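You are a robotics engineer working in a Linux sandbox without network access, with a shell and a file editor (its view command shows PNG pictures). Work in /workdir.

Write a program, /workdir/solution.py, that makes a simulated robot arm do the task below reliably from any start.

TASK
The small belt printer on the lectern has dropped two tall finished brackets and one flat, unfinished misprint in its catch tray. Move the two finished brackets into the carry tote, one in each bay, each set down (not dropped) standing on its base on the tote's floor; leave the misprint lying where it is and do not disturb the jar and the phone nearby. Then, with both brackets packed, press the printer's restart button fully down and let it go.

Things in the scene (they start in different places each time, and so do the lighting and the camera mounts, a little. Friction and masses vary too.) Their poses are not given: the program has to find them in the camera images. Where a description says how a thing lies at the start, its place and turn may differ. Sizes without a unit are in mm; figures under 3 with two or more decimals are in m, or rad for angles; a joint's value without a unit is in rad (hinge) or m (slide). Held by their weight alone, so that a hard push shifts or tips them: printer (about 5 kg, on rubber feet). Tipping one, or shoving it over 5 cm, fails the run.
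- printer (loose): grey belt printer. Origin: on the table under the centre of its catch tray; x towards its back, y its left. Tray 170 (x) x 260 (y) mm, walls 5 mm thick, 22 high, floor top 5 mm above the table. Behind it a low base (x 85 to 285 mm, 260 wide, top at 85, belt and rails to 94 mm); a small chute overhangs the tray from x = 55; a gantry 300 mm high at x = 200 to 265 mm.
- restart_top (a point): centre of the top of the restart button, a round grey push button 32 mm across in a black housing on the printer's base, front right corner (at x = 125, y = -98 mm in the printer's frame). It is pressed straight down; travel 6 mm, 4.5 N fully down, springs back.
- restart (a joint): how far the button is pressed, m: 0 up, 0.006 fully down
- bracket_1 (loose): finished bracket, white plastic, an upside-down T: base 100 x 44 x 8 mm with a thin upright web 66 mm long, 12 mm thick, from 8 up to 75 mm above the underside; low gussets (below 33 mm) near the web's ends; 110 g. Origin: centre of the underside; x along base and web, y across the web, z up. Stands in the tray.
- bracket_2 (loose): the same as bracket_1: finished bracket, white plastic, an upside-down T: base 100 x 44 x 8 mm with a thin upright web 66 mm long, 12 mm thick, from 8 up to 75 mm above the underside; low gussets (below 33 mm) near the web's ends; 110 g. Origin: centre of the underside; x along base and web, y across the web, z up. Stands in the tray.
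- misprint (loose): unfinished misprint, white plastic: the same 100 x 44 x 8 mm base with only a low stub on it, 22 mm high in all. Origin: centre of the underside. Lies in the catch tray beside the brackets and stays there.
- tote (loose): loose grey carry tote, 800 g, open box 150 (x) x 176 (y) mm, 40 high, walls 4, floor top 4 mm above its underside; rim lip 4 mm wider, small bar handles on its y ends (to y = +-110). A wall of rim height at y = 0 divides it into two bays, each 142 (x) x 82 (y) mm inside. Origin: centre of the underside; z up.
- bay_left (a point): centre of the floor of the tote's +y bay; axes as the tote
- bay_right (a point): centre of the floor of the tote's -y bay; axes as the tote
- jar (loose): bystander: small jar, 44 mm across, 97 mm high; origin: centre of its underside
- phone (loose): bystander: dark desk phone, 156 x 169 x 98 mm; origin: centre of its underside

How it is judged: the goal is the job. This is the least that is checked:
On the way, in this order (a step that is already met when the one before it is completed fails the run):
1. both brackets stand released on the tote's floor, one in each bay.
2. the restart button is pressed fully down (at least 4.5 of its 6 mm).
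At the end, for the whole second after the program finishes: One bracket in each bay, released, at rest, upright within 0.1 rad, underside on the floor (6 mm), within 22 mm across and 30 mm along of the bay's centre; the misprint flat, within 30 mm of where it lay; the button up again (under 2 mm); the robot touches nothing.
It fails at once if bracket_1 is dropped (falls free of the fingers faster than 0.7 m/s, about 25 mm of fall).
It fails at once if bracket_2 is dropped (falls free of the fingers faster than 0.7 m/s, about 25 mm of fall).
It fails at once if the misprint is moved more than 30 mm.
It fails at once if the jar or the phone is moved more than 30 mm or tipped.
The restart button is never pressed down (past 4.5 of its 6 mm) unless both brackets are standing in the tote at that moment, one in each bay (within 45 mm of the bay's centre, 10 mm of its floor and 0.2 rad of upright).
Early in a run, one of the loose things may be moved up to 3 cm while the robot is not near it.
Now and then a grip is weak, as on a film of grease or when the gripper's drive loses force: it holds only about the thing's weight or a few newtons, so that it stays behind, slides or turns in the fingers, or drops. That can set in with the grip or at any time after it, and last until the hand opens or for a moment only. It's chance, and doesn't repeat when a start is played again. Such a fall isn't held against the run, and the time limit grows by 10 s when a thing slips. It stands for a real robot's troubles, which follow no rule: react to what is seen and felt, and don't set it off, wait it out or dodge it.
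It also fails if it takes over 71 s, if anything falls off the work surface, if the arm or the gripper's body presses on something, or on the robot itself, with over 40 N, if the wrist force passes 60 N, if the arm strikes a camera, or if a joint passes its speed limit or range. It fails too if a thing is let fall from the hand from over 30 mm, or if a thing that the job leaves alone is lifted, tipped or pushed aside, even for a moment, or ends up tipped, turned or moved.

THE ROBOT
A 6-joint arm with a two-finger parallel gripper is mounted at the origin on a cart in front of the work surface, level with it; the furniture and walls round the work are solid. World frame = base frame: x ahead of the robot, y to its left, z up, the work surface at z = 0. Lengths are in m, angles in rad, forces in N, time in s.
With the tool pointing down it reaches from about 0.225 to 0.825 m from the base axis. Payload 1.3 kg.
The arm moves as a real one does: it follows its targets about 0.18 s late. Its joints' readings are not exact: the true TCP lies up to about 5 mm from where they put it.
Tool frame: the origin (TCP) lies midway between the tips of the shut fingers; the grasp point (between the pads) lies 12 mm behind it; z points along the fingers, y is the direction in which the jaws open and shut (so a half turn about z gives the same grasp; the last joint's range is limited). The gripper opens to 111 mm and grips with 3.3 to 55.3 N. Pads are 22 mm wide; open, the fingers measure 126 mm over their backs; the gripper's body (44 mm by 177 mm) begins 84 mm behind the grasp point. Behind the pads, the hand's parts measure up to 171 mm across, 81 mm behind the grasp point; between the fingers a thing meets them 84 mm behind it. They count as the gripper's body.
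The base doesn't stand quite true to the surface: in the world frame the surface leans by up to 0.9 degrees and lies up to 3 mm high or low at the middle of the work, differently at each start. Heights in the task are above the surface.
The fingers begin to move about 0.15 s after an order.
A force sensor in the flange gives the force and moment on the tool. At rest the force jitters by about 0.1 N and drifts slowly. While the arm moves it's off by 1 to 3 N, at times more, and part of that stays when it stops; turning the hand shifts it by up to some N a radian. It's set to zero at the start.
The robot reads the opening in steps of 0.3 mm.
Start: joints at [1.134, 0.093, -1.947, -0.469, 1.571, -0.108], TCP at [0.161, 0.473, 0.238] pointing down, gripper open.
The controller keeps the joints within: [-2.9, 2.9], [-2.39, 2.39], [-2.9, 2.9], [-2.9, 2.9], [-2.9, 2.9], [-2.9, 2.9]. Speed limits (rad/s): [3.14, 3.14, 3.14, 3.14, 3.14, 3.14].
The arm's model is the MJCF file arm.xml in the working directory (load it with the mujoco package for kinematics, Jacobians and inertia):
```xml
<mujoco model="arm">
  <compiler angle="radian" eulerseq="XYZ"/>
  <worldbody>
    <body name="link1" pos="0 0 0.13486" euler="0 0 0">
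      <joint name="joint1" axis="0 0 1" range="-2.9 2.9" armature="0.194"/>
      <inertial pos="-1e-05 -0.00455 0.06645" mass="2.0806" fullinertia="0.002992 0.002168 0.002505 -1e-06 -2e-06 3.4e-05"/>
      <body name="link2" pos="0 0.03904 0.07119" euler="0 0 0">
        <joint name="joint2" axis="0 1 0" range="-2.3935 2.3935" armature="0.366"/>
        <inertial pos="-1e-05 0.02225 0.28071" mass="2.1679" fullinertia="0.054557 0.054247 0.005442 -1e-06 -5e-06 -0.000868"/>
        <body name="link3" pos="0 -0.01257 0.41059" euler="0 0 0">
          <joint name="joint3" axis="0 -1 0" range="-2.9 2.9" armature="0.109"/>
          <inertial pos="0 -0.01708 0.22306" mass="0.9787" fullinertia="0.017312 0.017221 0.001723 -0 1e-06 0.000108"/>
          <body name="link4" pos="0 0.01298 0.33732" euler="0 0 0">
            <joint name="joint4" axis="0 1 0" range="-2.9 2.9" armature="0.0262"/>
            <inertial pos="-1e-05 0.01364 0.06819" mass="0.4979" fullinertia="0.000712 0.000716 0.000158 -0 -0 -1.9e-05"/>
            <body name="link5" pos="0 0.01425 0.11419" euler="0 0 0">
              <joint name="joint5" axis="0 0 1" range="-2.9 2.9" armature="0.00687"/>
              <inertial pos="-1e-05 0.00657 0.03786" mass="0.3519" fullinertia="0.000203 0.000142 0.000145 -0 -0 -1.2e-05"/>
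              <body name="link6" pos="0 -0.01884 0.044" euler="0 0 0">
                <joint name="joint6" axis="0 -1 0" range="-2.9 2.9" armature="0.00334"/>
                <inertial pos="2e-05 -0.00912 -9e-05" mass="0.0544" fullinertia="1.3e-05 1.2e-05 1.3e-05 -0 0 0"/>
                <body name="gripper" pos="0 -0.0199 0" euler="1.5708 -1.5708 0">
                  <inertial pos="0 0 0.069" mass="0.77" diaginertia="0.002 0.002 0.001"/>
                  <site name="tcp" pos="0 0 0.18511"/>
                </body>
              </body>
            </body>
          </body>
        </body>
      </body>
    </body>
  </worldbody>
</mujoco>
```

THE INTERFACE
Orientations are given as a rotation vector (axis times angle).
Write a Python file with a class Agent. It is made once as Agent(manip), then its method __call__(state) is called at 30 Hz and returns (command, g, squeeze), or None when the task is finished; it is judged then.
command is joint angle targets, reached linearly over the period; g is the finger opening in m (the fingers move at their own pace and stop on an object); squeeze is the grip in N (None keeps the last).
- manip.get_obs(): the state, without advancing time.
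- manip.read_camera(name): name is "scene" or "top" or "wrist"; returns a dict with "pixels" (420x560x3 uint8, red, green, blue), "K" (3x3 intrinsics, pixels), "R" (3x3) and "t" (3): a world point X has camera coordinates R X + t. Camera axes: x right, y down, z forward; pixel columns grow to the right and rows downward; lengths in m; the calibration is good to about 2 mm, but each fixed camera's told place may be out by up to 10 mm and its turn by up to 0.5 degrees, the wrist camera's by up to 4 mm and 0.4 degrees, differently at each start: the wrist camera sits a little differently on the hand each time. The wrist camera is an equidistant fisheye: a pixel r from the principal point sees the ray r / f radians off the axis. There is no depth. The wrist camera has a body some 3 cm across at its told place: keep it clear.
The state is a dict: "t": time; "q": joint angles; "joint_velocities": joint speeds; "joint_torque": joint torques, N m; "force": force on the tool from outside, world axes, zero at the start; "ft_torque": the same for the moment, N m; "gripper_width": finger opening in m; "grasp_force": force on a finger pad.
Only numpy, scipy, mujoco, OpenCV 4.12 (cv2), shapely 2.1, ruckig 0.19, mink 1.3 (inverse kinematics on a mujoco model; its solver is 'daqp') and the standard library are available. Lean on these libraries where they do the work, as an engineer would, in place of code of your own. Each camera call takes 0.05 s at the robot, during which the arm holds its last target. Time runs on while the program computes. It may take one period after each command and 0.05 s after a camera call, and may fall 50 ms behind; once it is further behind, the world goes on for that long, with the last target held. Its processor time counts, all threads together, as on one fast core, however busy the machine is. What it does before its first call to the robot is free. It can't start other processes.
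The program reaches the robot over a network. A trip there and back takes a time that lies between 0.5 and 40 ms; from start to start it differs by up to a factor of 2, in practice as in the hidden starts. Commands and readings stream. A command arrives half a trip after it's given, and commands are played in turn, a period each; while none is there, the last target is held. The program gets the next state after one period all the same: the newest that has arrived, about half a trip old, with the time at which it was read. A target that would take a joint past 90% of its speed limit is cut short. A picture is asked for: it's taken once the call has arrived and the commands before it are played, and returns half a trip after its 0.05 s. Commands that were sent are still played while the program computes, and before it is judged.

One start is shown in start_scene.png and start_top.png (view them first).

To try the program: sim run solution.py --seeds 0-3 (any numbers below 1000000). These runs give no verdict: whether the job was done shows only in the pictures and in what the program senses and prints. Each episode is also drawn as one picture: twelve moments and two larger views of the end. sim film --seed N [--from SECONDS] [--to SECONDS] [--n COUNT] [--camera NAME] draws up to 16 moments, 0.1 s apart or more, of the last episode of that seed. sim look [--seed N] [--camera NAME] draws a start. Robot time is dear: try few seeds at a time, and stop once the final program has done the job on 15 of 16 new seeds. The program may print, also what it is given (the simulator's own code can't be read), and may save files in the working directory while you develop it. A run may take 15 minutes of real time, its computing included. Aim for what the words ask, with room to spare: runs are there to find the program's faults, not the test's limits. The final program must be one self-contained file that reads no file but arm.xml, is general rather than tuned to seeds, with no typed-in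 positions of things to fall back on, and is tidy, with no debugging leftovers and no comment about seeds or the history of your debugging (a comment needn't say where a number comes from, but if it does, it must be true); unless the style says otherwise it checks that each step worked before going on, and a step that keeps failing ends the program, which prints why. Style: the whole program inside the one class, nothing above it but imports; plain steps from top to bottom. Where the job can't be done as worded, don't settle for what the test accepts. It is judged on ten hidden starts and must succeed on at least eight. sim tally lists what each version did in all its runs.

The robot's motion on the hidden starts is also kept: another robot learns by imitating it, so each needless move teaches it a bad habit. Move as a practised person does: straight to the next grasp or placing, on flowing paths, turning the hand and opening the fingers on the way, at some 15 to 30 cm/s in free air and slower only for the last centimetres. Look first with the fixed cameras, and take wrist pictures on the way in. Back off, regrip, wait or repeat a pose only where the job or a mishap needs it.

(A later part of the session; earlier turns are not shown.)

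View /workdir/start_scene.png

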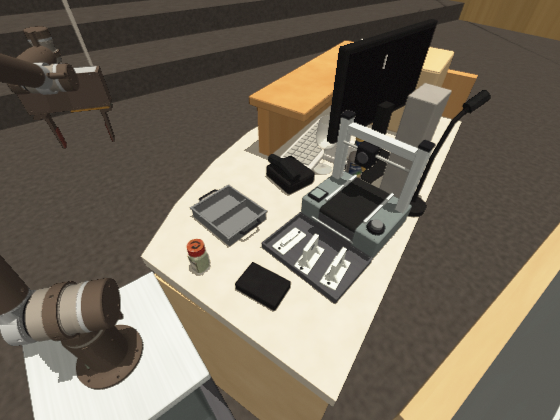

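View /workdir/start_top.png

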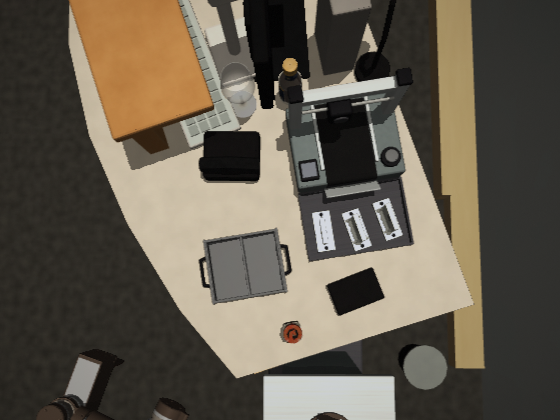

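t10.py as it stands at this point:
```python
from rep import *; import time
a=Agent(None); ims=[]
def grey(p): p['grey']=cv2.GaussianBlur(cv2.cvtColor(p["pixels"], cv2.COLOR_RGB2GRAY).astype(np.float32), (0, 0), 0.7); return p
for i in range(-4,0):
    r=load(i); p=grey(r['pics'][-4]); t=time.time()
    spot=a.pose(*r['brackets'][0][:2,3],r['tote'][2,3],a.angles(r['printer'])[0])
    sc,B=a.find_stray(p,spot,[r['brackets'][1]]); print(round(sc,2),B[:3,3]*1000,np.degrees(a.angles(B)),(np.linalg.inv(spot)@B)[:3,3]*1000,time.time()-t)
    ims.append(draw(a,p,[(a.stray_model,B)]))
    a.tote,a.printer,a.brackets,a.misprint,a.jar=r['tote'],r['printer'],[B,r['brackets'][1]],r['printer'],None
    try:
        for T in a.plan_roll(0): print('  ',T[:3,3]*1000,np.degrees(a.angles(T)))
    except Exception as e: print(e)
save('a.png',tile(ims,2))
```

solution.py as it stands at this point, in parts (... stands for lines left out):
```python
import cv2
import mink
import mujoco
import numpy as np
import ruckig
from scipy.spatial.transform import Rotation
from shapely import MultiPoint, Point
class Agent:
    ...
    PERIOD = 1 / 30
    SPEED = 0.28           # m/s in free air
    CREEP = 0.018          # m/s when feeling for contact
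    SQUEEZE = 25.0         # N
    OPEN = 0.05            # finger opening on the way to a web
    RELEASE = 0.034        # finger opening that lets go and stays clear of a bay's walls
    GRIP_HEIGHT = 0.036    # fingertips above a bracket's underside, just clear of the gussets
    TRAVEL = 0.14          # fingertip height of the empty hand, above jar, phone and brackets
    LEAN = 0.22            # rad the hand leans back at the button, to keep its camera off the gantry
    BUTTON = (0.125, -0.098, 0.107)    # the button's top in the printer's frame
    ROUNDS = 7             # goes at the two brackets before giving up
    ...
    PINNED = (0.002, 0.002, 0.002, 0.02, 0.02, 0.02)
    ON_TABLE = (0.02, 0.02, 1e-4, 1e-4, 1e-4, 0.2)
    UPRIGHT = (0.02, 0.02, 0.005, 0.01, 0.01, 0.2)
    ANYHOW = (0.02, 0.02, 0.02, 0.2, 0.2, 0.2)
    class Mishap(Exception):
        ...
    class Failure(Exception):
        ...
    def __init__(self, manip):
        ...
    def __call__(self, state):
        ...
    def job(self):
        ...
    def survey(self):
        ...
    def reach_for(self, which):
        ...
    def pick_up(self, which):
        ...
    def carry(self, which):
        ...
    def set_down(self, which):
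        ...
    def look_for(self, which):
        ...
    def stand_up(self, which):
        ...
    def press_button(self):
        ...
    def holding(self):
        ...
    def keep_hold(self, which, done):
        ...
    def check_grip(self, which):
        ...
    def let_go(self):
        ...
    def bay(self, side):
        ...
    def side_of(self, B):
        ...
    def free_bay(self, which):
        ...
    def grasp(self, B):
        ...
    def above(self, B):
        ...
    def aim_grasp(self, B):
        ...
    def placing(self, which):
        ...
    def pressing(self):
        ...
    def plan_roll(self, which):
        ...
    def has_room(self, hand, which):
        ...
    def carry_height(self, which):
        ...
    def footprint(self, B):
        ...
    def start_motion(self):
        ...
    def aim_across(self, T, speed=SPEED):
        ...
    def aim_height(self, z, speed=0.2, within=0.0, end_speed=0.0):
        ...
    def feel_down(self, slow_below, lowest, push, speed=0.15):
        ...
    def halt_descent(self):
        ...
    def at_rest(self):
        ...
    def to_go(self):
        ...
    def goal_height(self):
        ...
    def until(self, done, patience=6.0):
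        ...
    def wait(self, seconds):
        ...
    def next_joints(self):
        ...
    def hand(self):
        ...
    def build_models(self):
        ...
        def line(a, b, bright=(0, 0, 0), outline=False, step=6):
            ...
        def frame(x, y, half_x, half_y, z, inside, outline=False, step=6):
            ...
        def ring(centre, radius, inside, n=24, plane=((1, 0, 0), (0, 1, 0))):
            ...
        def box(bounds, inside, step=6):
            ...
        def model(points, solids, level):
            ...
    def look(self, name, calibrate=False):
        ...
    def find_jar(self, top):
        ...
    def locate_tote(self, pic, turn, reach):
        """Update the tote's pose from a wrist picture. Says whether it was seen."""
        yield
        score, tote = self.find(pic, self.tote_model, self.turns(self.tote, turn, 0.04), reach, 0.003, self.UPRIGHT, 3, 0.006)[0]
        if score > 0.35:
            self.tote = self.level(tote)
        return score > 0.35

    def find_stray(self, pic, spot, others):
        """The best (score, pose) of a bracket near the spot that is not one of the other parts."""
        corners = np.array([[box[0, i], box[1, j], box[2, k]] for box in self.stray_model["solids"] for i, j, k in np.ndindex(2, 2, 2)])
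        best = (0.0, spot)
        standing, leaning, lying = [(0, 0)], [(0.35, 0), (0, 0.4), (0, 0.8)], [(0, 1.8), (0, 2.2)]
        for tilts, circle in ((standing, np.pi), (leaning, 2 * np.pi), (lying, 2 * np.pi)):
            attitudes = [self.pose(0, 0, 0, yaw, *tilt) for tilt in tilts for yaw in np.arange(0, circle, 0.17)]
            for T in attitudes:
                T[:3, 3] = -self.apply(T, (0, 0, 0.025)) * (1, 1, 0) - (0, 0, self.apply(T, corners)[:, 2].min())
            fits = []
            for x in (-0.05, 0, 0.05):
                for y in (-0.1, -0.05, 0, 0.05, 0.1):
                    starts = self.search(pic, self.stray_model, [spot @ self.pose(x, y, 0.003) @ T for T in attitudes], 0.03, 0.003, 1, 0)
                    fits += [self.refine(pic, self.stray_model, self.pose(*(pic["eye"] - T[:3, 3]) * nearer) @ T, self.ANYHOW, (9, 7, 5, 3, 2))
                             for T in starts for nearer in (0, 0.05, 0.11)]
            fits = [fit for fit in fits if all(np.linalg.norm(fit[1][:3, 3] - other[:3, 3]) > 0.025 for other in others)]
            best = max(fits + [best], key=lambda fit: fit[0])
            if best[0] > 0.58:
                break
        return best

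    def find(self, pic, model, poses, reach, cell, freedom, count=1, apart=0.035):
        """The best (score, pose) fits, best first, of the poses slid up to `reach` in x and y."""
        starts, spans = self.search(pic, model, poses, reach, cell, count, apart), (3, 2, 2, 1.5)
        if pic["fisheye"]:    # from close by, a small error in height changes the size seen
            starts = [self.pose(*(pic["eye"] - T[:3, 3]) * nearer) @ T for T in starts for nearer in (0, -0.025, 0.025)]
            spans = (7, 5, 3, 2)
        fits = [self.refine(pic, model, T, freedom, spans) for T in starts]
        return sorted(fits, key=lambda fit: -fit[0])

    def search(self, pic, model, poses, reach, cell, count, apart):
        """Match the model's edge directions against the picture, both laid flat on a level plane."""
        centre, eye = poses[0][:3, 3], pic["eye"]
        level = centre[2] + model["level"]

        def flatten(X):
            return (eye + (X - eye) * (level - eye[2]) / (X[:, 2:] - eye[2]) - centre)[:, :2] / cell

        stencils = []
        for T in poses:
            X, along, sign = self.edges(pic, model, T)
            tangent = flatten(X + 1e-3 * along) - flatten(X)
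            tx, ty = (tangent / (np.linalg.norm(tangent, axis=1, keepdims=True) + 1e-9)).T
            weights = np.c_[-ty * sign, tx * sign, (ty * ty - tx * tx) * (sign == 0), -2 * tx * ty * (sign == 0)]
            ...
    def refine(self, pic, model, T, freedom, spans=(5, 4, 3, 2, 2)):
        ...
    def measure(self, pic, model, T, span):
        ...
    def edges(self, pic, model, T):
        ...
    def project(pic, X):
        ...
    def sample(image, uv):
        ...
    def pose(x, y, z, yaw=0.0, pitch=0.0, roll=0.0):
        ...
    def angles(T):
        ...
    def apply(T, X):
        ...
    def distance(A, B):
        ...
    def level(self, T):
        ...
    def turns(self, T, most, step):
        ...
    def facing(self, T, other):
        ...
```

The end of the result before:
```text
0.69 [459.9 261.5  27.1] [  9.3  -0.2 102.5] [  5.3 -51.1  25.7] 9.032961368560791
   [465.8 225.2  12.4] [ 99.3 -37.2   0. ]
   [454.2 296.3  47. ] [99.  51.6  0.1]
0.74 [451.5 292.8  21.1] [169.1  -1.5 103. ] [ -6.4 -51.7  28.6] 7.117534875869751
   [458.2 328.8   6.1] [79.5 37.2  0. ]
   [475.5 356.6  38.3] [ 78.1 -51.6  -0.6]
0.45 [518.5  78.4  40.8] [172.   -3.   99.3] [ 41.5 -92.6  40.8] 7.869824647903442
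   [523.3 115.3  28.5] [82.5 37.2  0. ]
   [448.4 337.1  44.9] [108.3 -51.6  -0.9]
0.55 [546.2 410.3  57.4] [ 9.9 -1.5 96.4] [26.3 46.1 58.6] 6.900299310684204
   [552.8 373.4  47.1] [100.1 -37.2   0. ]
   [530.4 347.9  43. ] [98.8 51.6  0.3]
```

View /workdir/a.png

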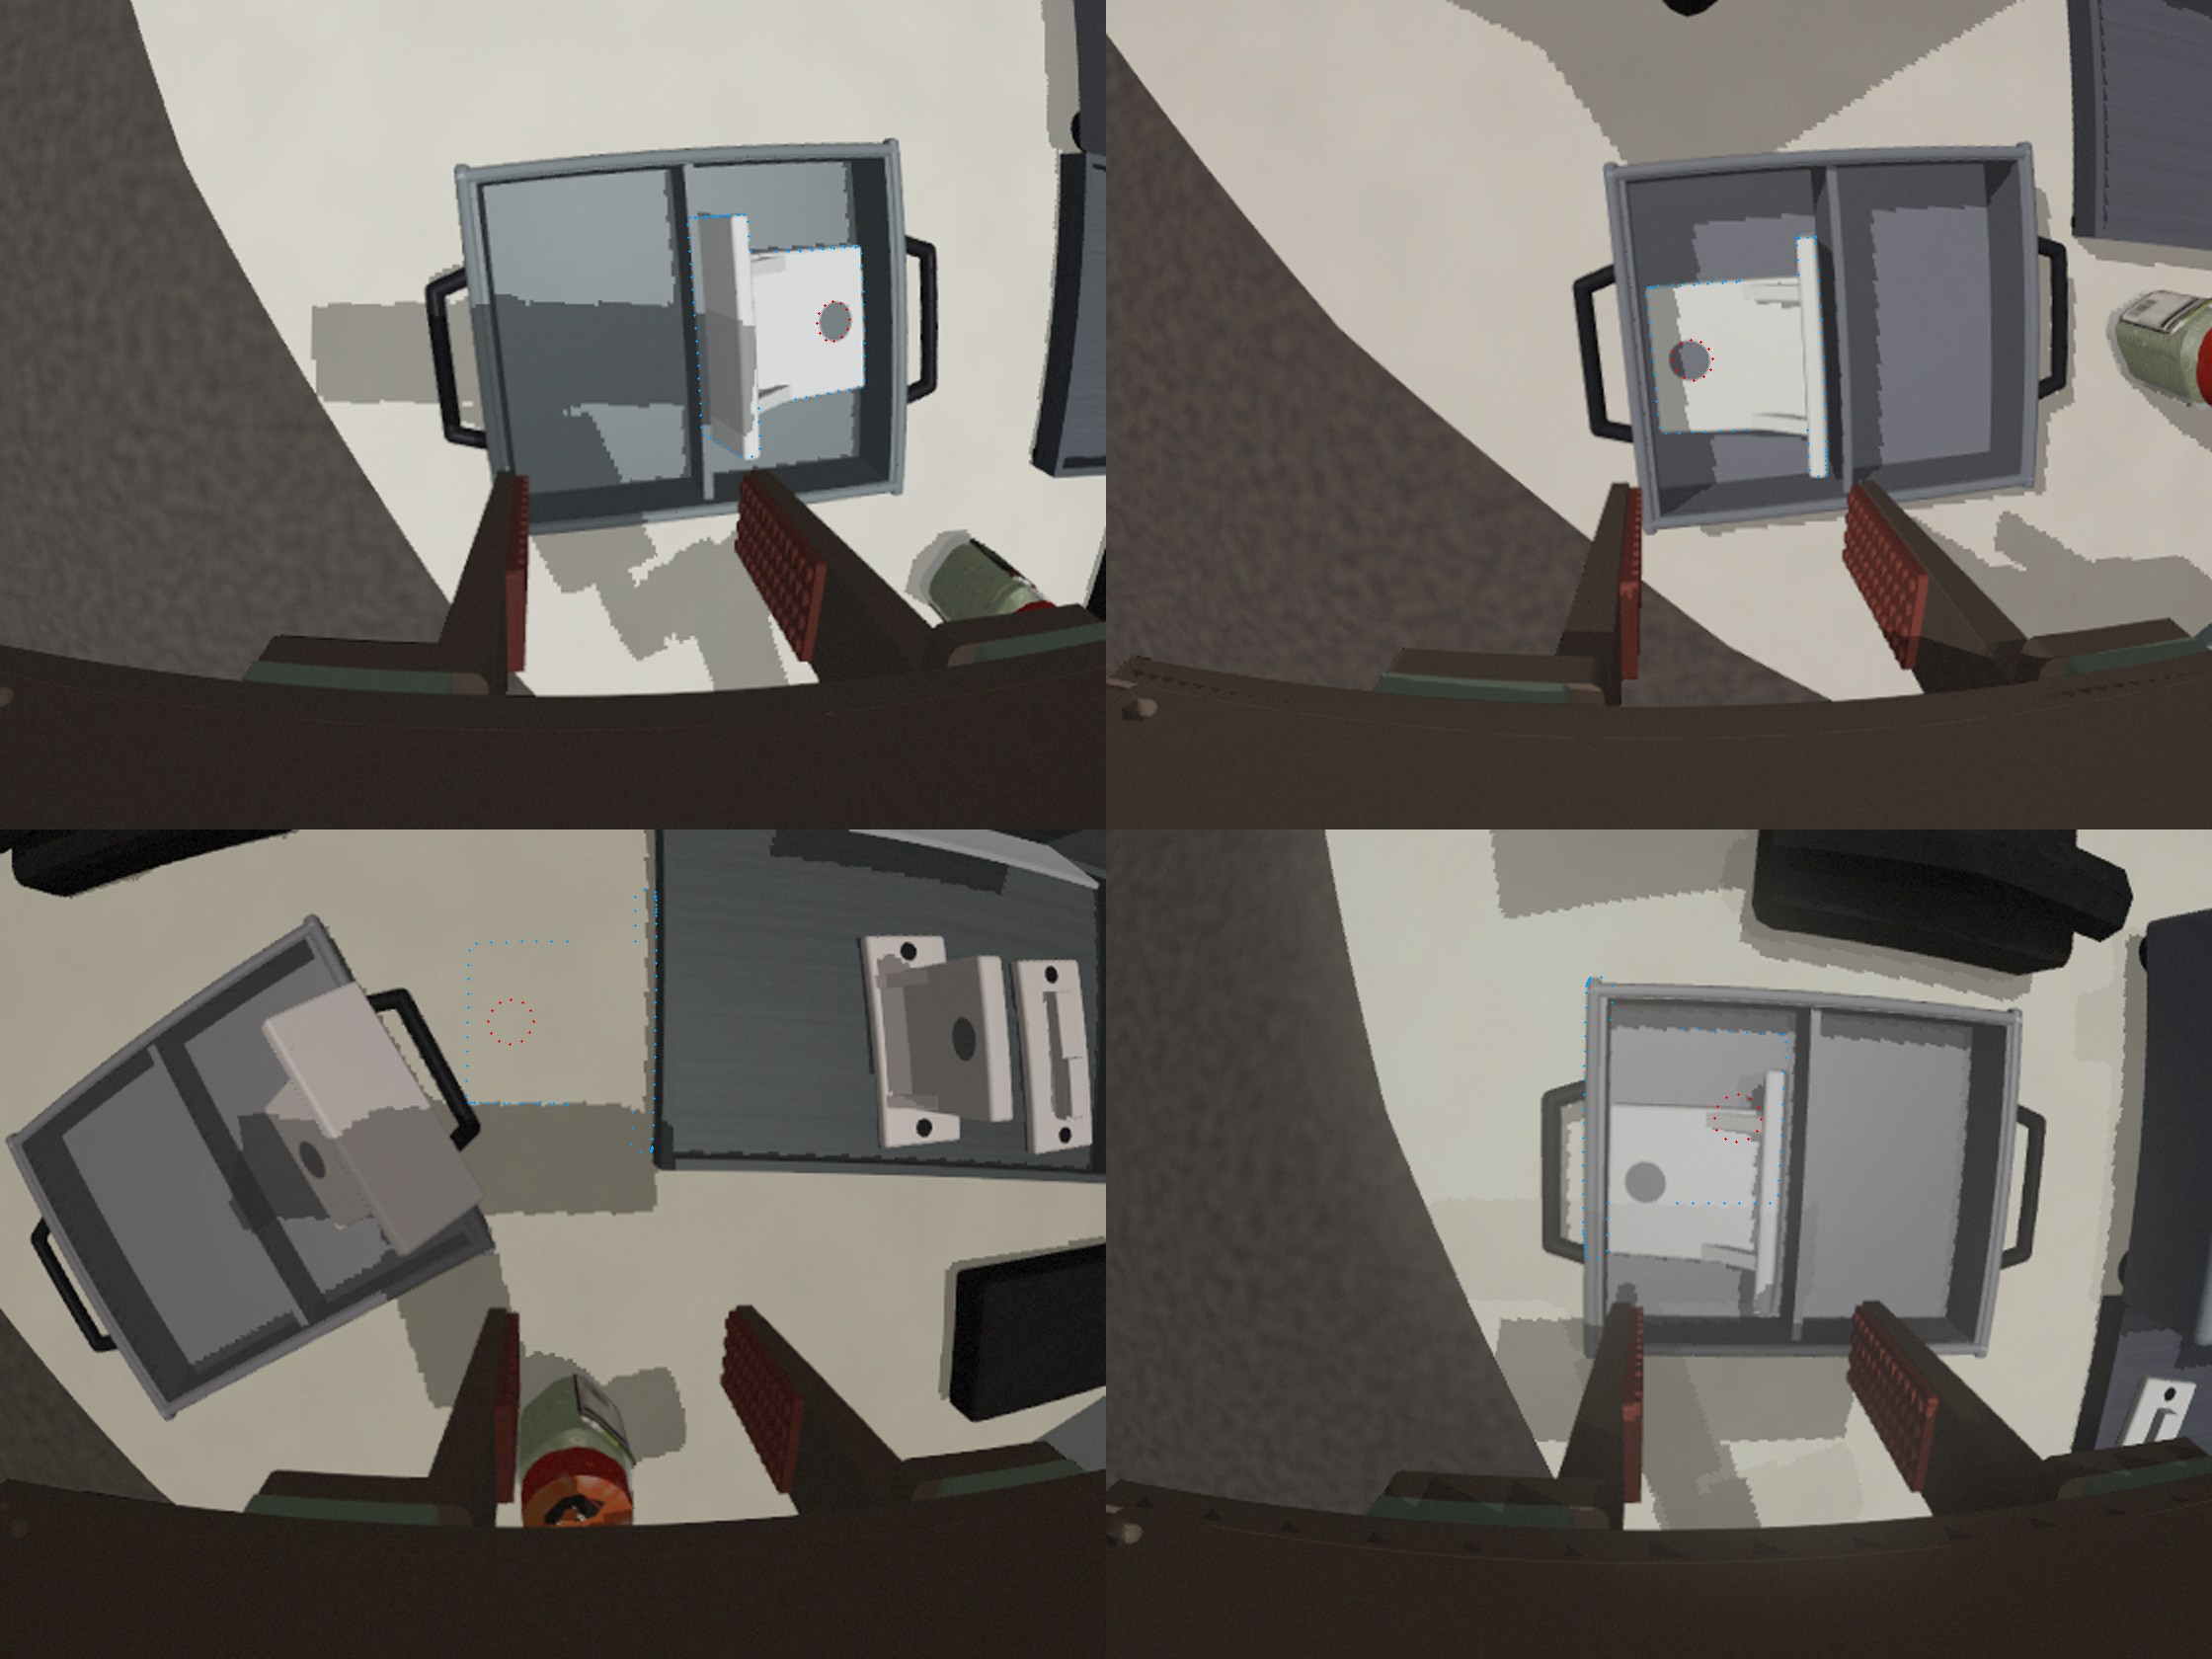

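```bash
cd /workdir; python - <<'E'
s=open('solution.py').read()
i=s.index("    def find_stray"); j=s.index("    def find(self")
s=s[:i]+'''    def find_stray(self, pic, spot, others):
        """The best (score, pose) of a bracket near the spot that is not one of the other parts.

        Each dark dot in the picture is tried as each of the bracket's marks, in every way it may rest.
        """
        detector = cv2.SimpleBlobDetector_Params()
        detector.minThreshold, detector.thresholdStep, detector.minArea, detector.maxArea = 20, 6, 30, 900
        detector.minConvexity, detector.minInertiaRatio = 0.88, 0.08
        dots = cv2.SimpleBlobDetector_create(detector).detect(pic["grey"].astype(np.uint8))
        marks = [((0.042 * s, 0, 0.008), (0, 0, 1), 0.009) for s in (-1, 1)] + [((0, 0.006 * s, 0.057), (0, s, 0), 0.018) for s in (-1, 1)]
        tilts = [(0, 0, 0), (0.04, 0, 0), (0, 0.2, 0), (0, 0.4, 0)] + [(0, 0, roll) for roll in (0.35, 0.7, 1.1, 1.45, 1.8, 2.15, 2.5)]
        attitudes = []
        for lift, pitch, roll in tilts:
            lowest = self.apply(self.pose(0, 0, 0, 0, pitch, roll), self.stray_model["points"])[:, 2].min()
            circle = 2 * np.pi if pitch or roll else np.pi
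            attitudes += [self.pose(0, 0, spot[2, 3] + 0.003 + lift - lowest, yaw, pitch, roll) for yaw in np.arange(0, circle, 0.17)]

        guesses = []
        for dot in dots:
            u = (dot.pt - pic["K"][:2, 2]) / pic["K"][0, 0]
            off_axis = np.linalg.norm(u)
            ray = pic["R"].T @ (*u * np.sinc(off_axis / np.pi), np.cos(off_axis))
            for T in attitudes:
                for place, normal, across in marks:
                    at, facing = self.apply(T, place), -ray @ T[:3, :3] @ normal
                    reach = (at[2] - pic["eye"][2]) / ray[2]
                    if facing < 0.2 or not 0.75 < dot.size * reach / (pic["K"][0, 0] * across * np.sqrt(facing)) < 1.3:
                        continue
                    B = T.copy()
                    B[:3, 3] += pic["eye"] + reach * ray - at
                    if self.distance(B, spot) < 0.2 and all(np.linalg.norm((B - other)[:3, 3]) > 0.025 for other in others):
                        _, offset, strength = self.measure(pic, self.stray_model, B, 6)
                        guesses.append((np.sum(strength * np.exp(-(offset / 5) ** 2)) / max(len(offset), 60), B))
        guesses.sort(key=lambda guess: -guess[0])
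        fits = [self.refine(pic, self.stray_model, B, self.ANYHOW, (8, 6, 4, 3, 2)) for _, B in guesses[:40]]
        fits = [fit for fit in fits if all(np.linalg.norm((fit[1] - other)[:3, 3]) > 0.025 for other in others)]
        return max(fits + [(0.0, spot)], key=lambda fit: fit[0])

'''+s[j:]
open('solution.py','w').write(s)
E
sed -i "s/\[r\['brackets'\]\[1\]\])/[r['brackets'][1]])/" t10.py; python t10.py
```

View /workdir/a.png

```text
0.69 [459.9 261.2  25.8] [  9.2   0.1 102.2] [  5.3 -51.4  24.4] 1.1448702812194824
   [465.9 224.   10.7] [ 99.2 -28.6   0. ]
   [454.9 291.7  48.2] [99.1 54.4 -0. ]
0.75 [451.5 292.8  21.3] [169.2  -1.2 103.1] [ -6.4 -51.7  28.8] 1.743847131729126
   [458.2 328.8   6.2] [79.5 37.2  0. ]
   [475.5 356.7  38.3] [ 78.2 -51.6  -0.5]
0.57 [499.6 185.1  63.1] [-156.8   -0.2  133.8] [ 9.4 10.8 63.1] 0.9526658058166504
bracket 1 has fallen where the hand has no room to stand it up
0.66 [528.6 328.1  36.4] [-170.2   -1.2  113.6] [ -7.1 -31.1  37.6] 1.0946402549743652
   [522.5 361.8  14.1] [100.4  37.2   0. ]
   [524.3 383.7  45.8] [ 99.6 -51.6  -0.9]
```

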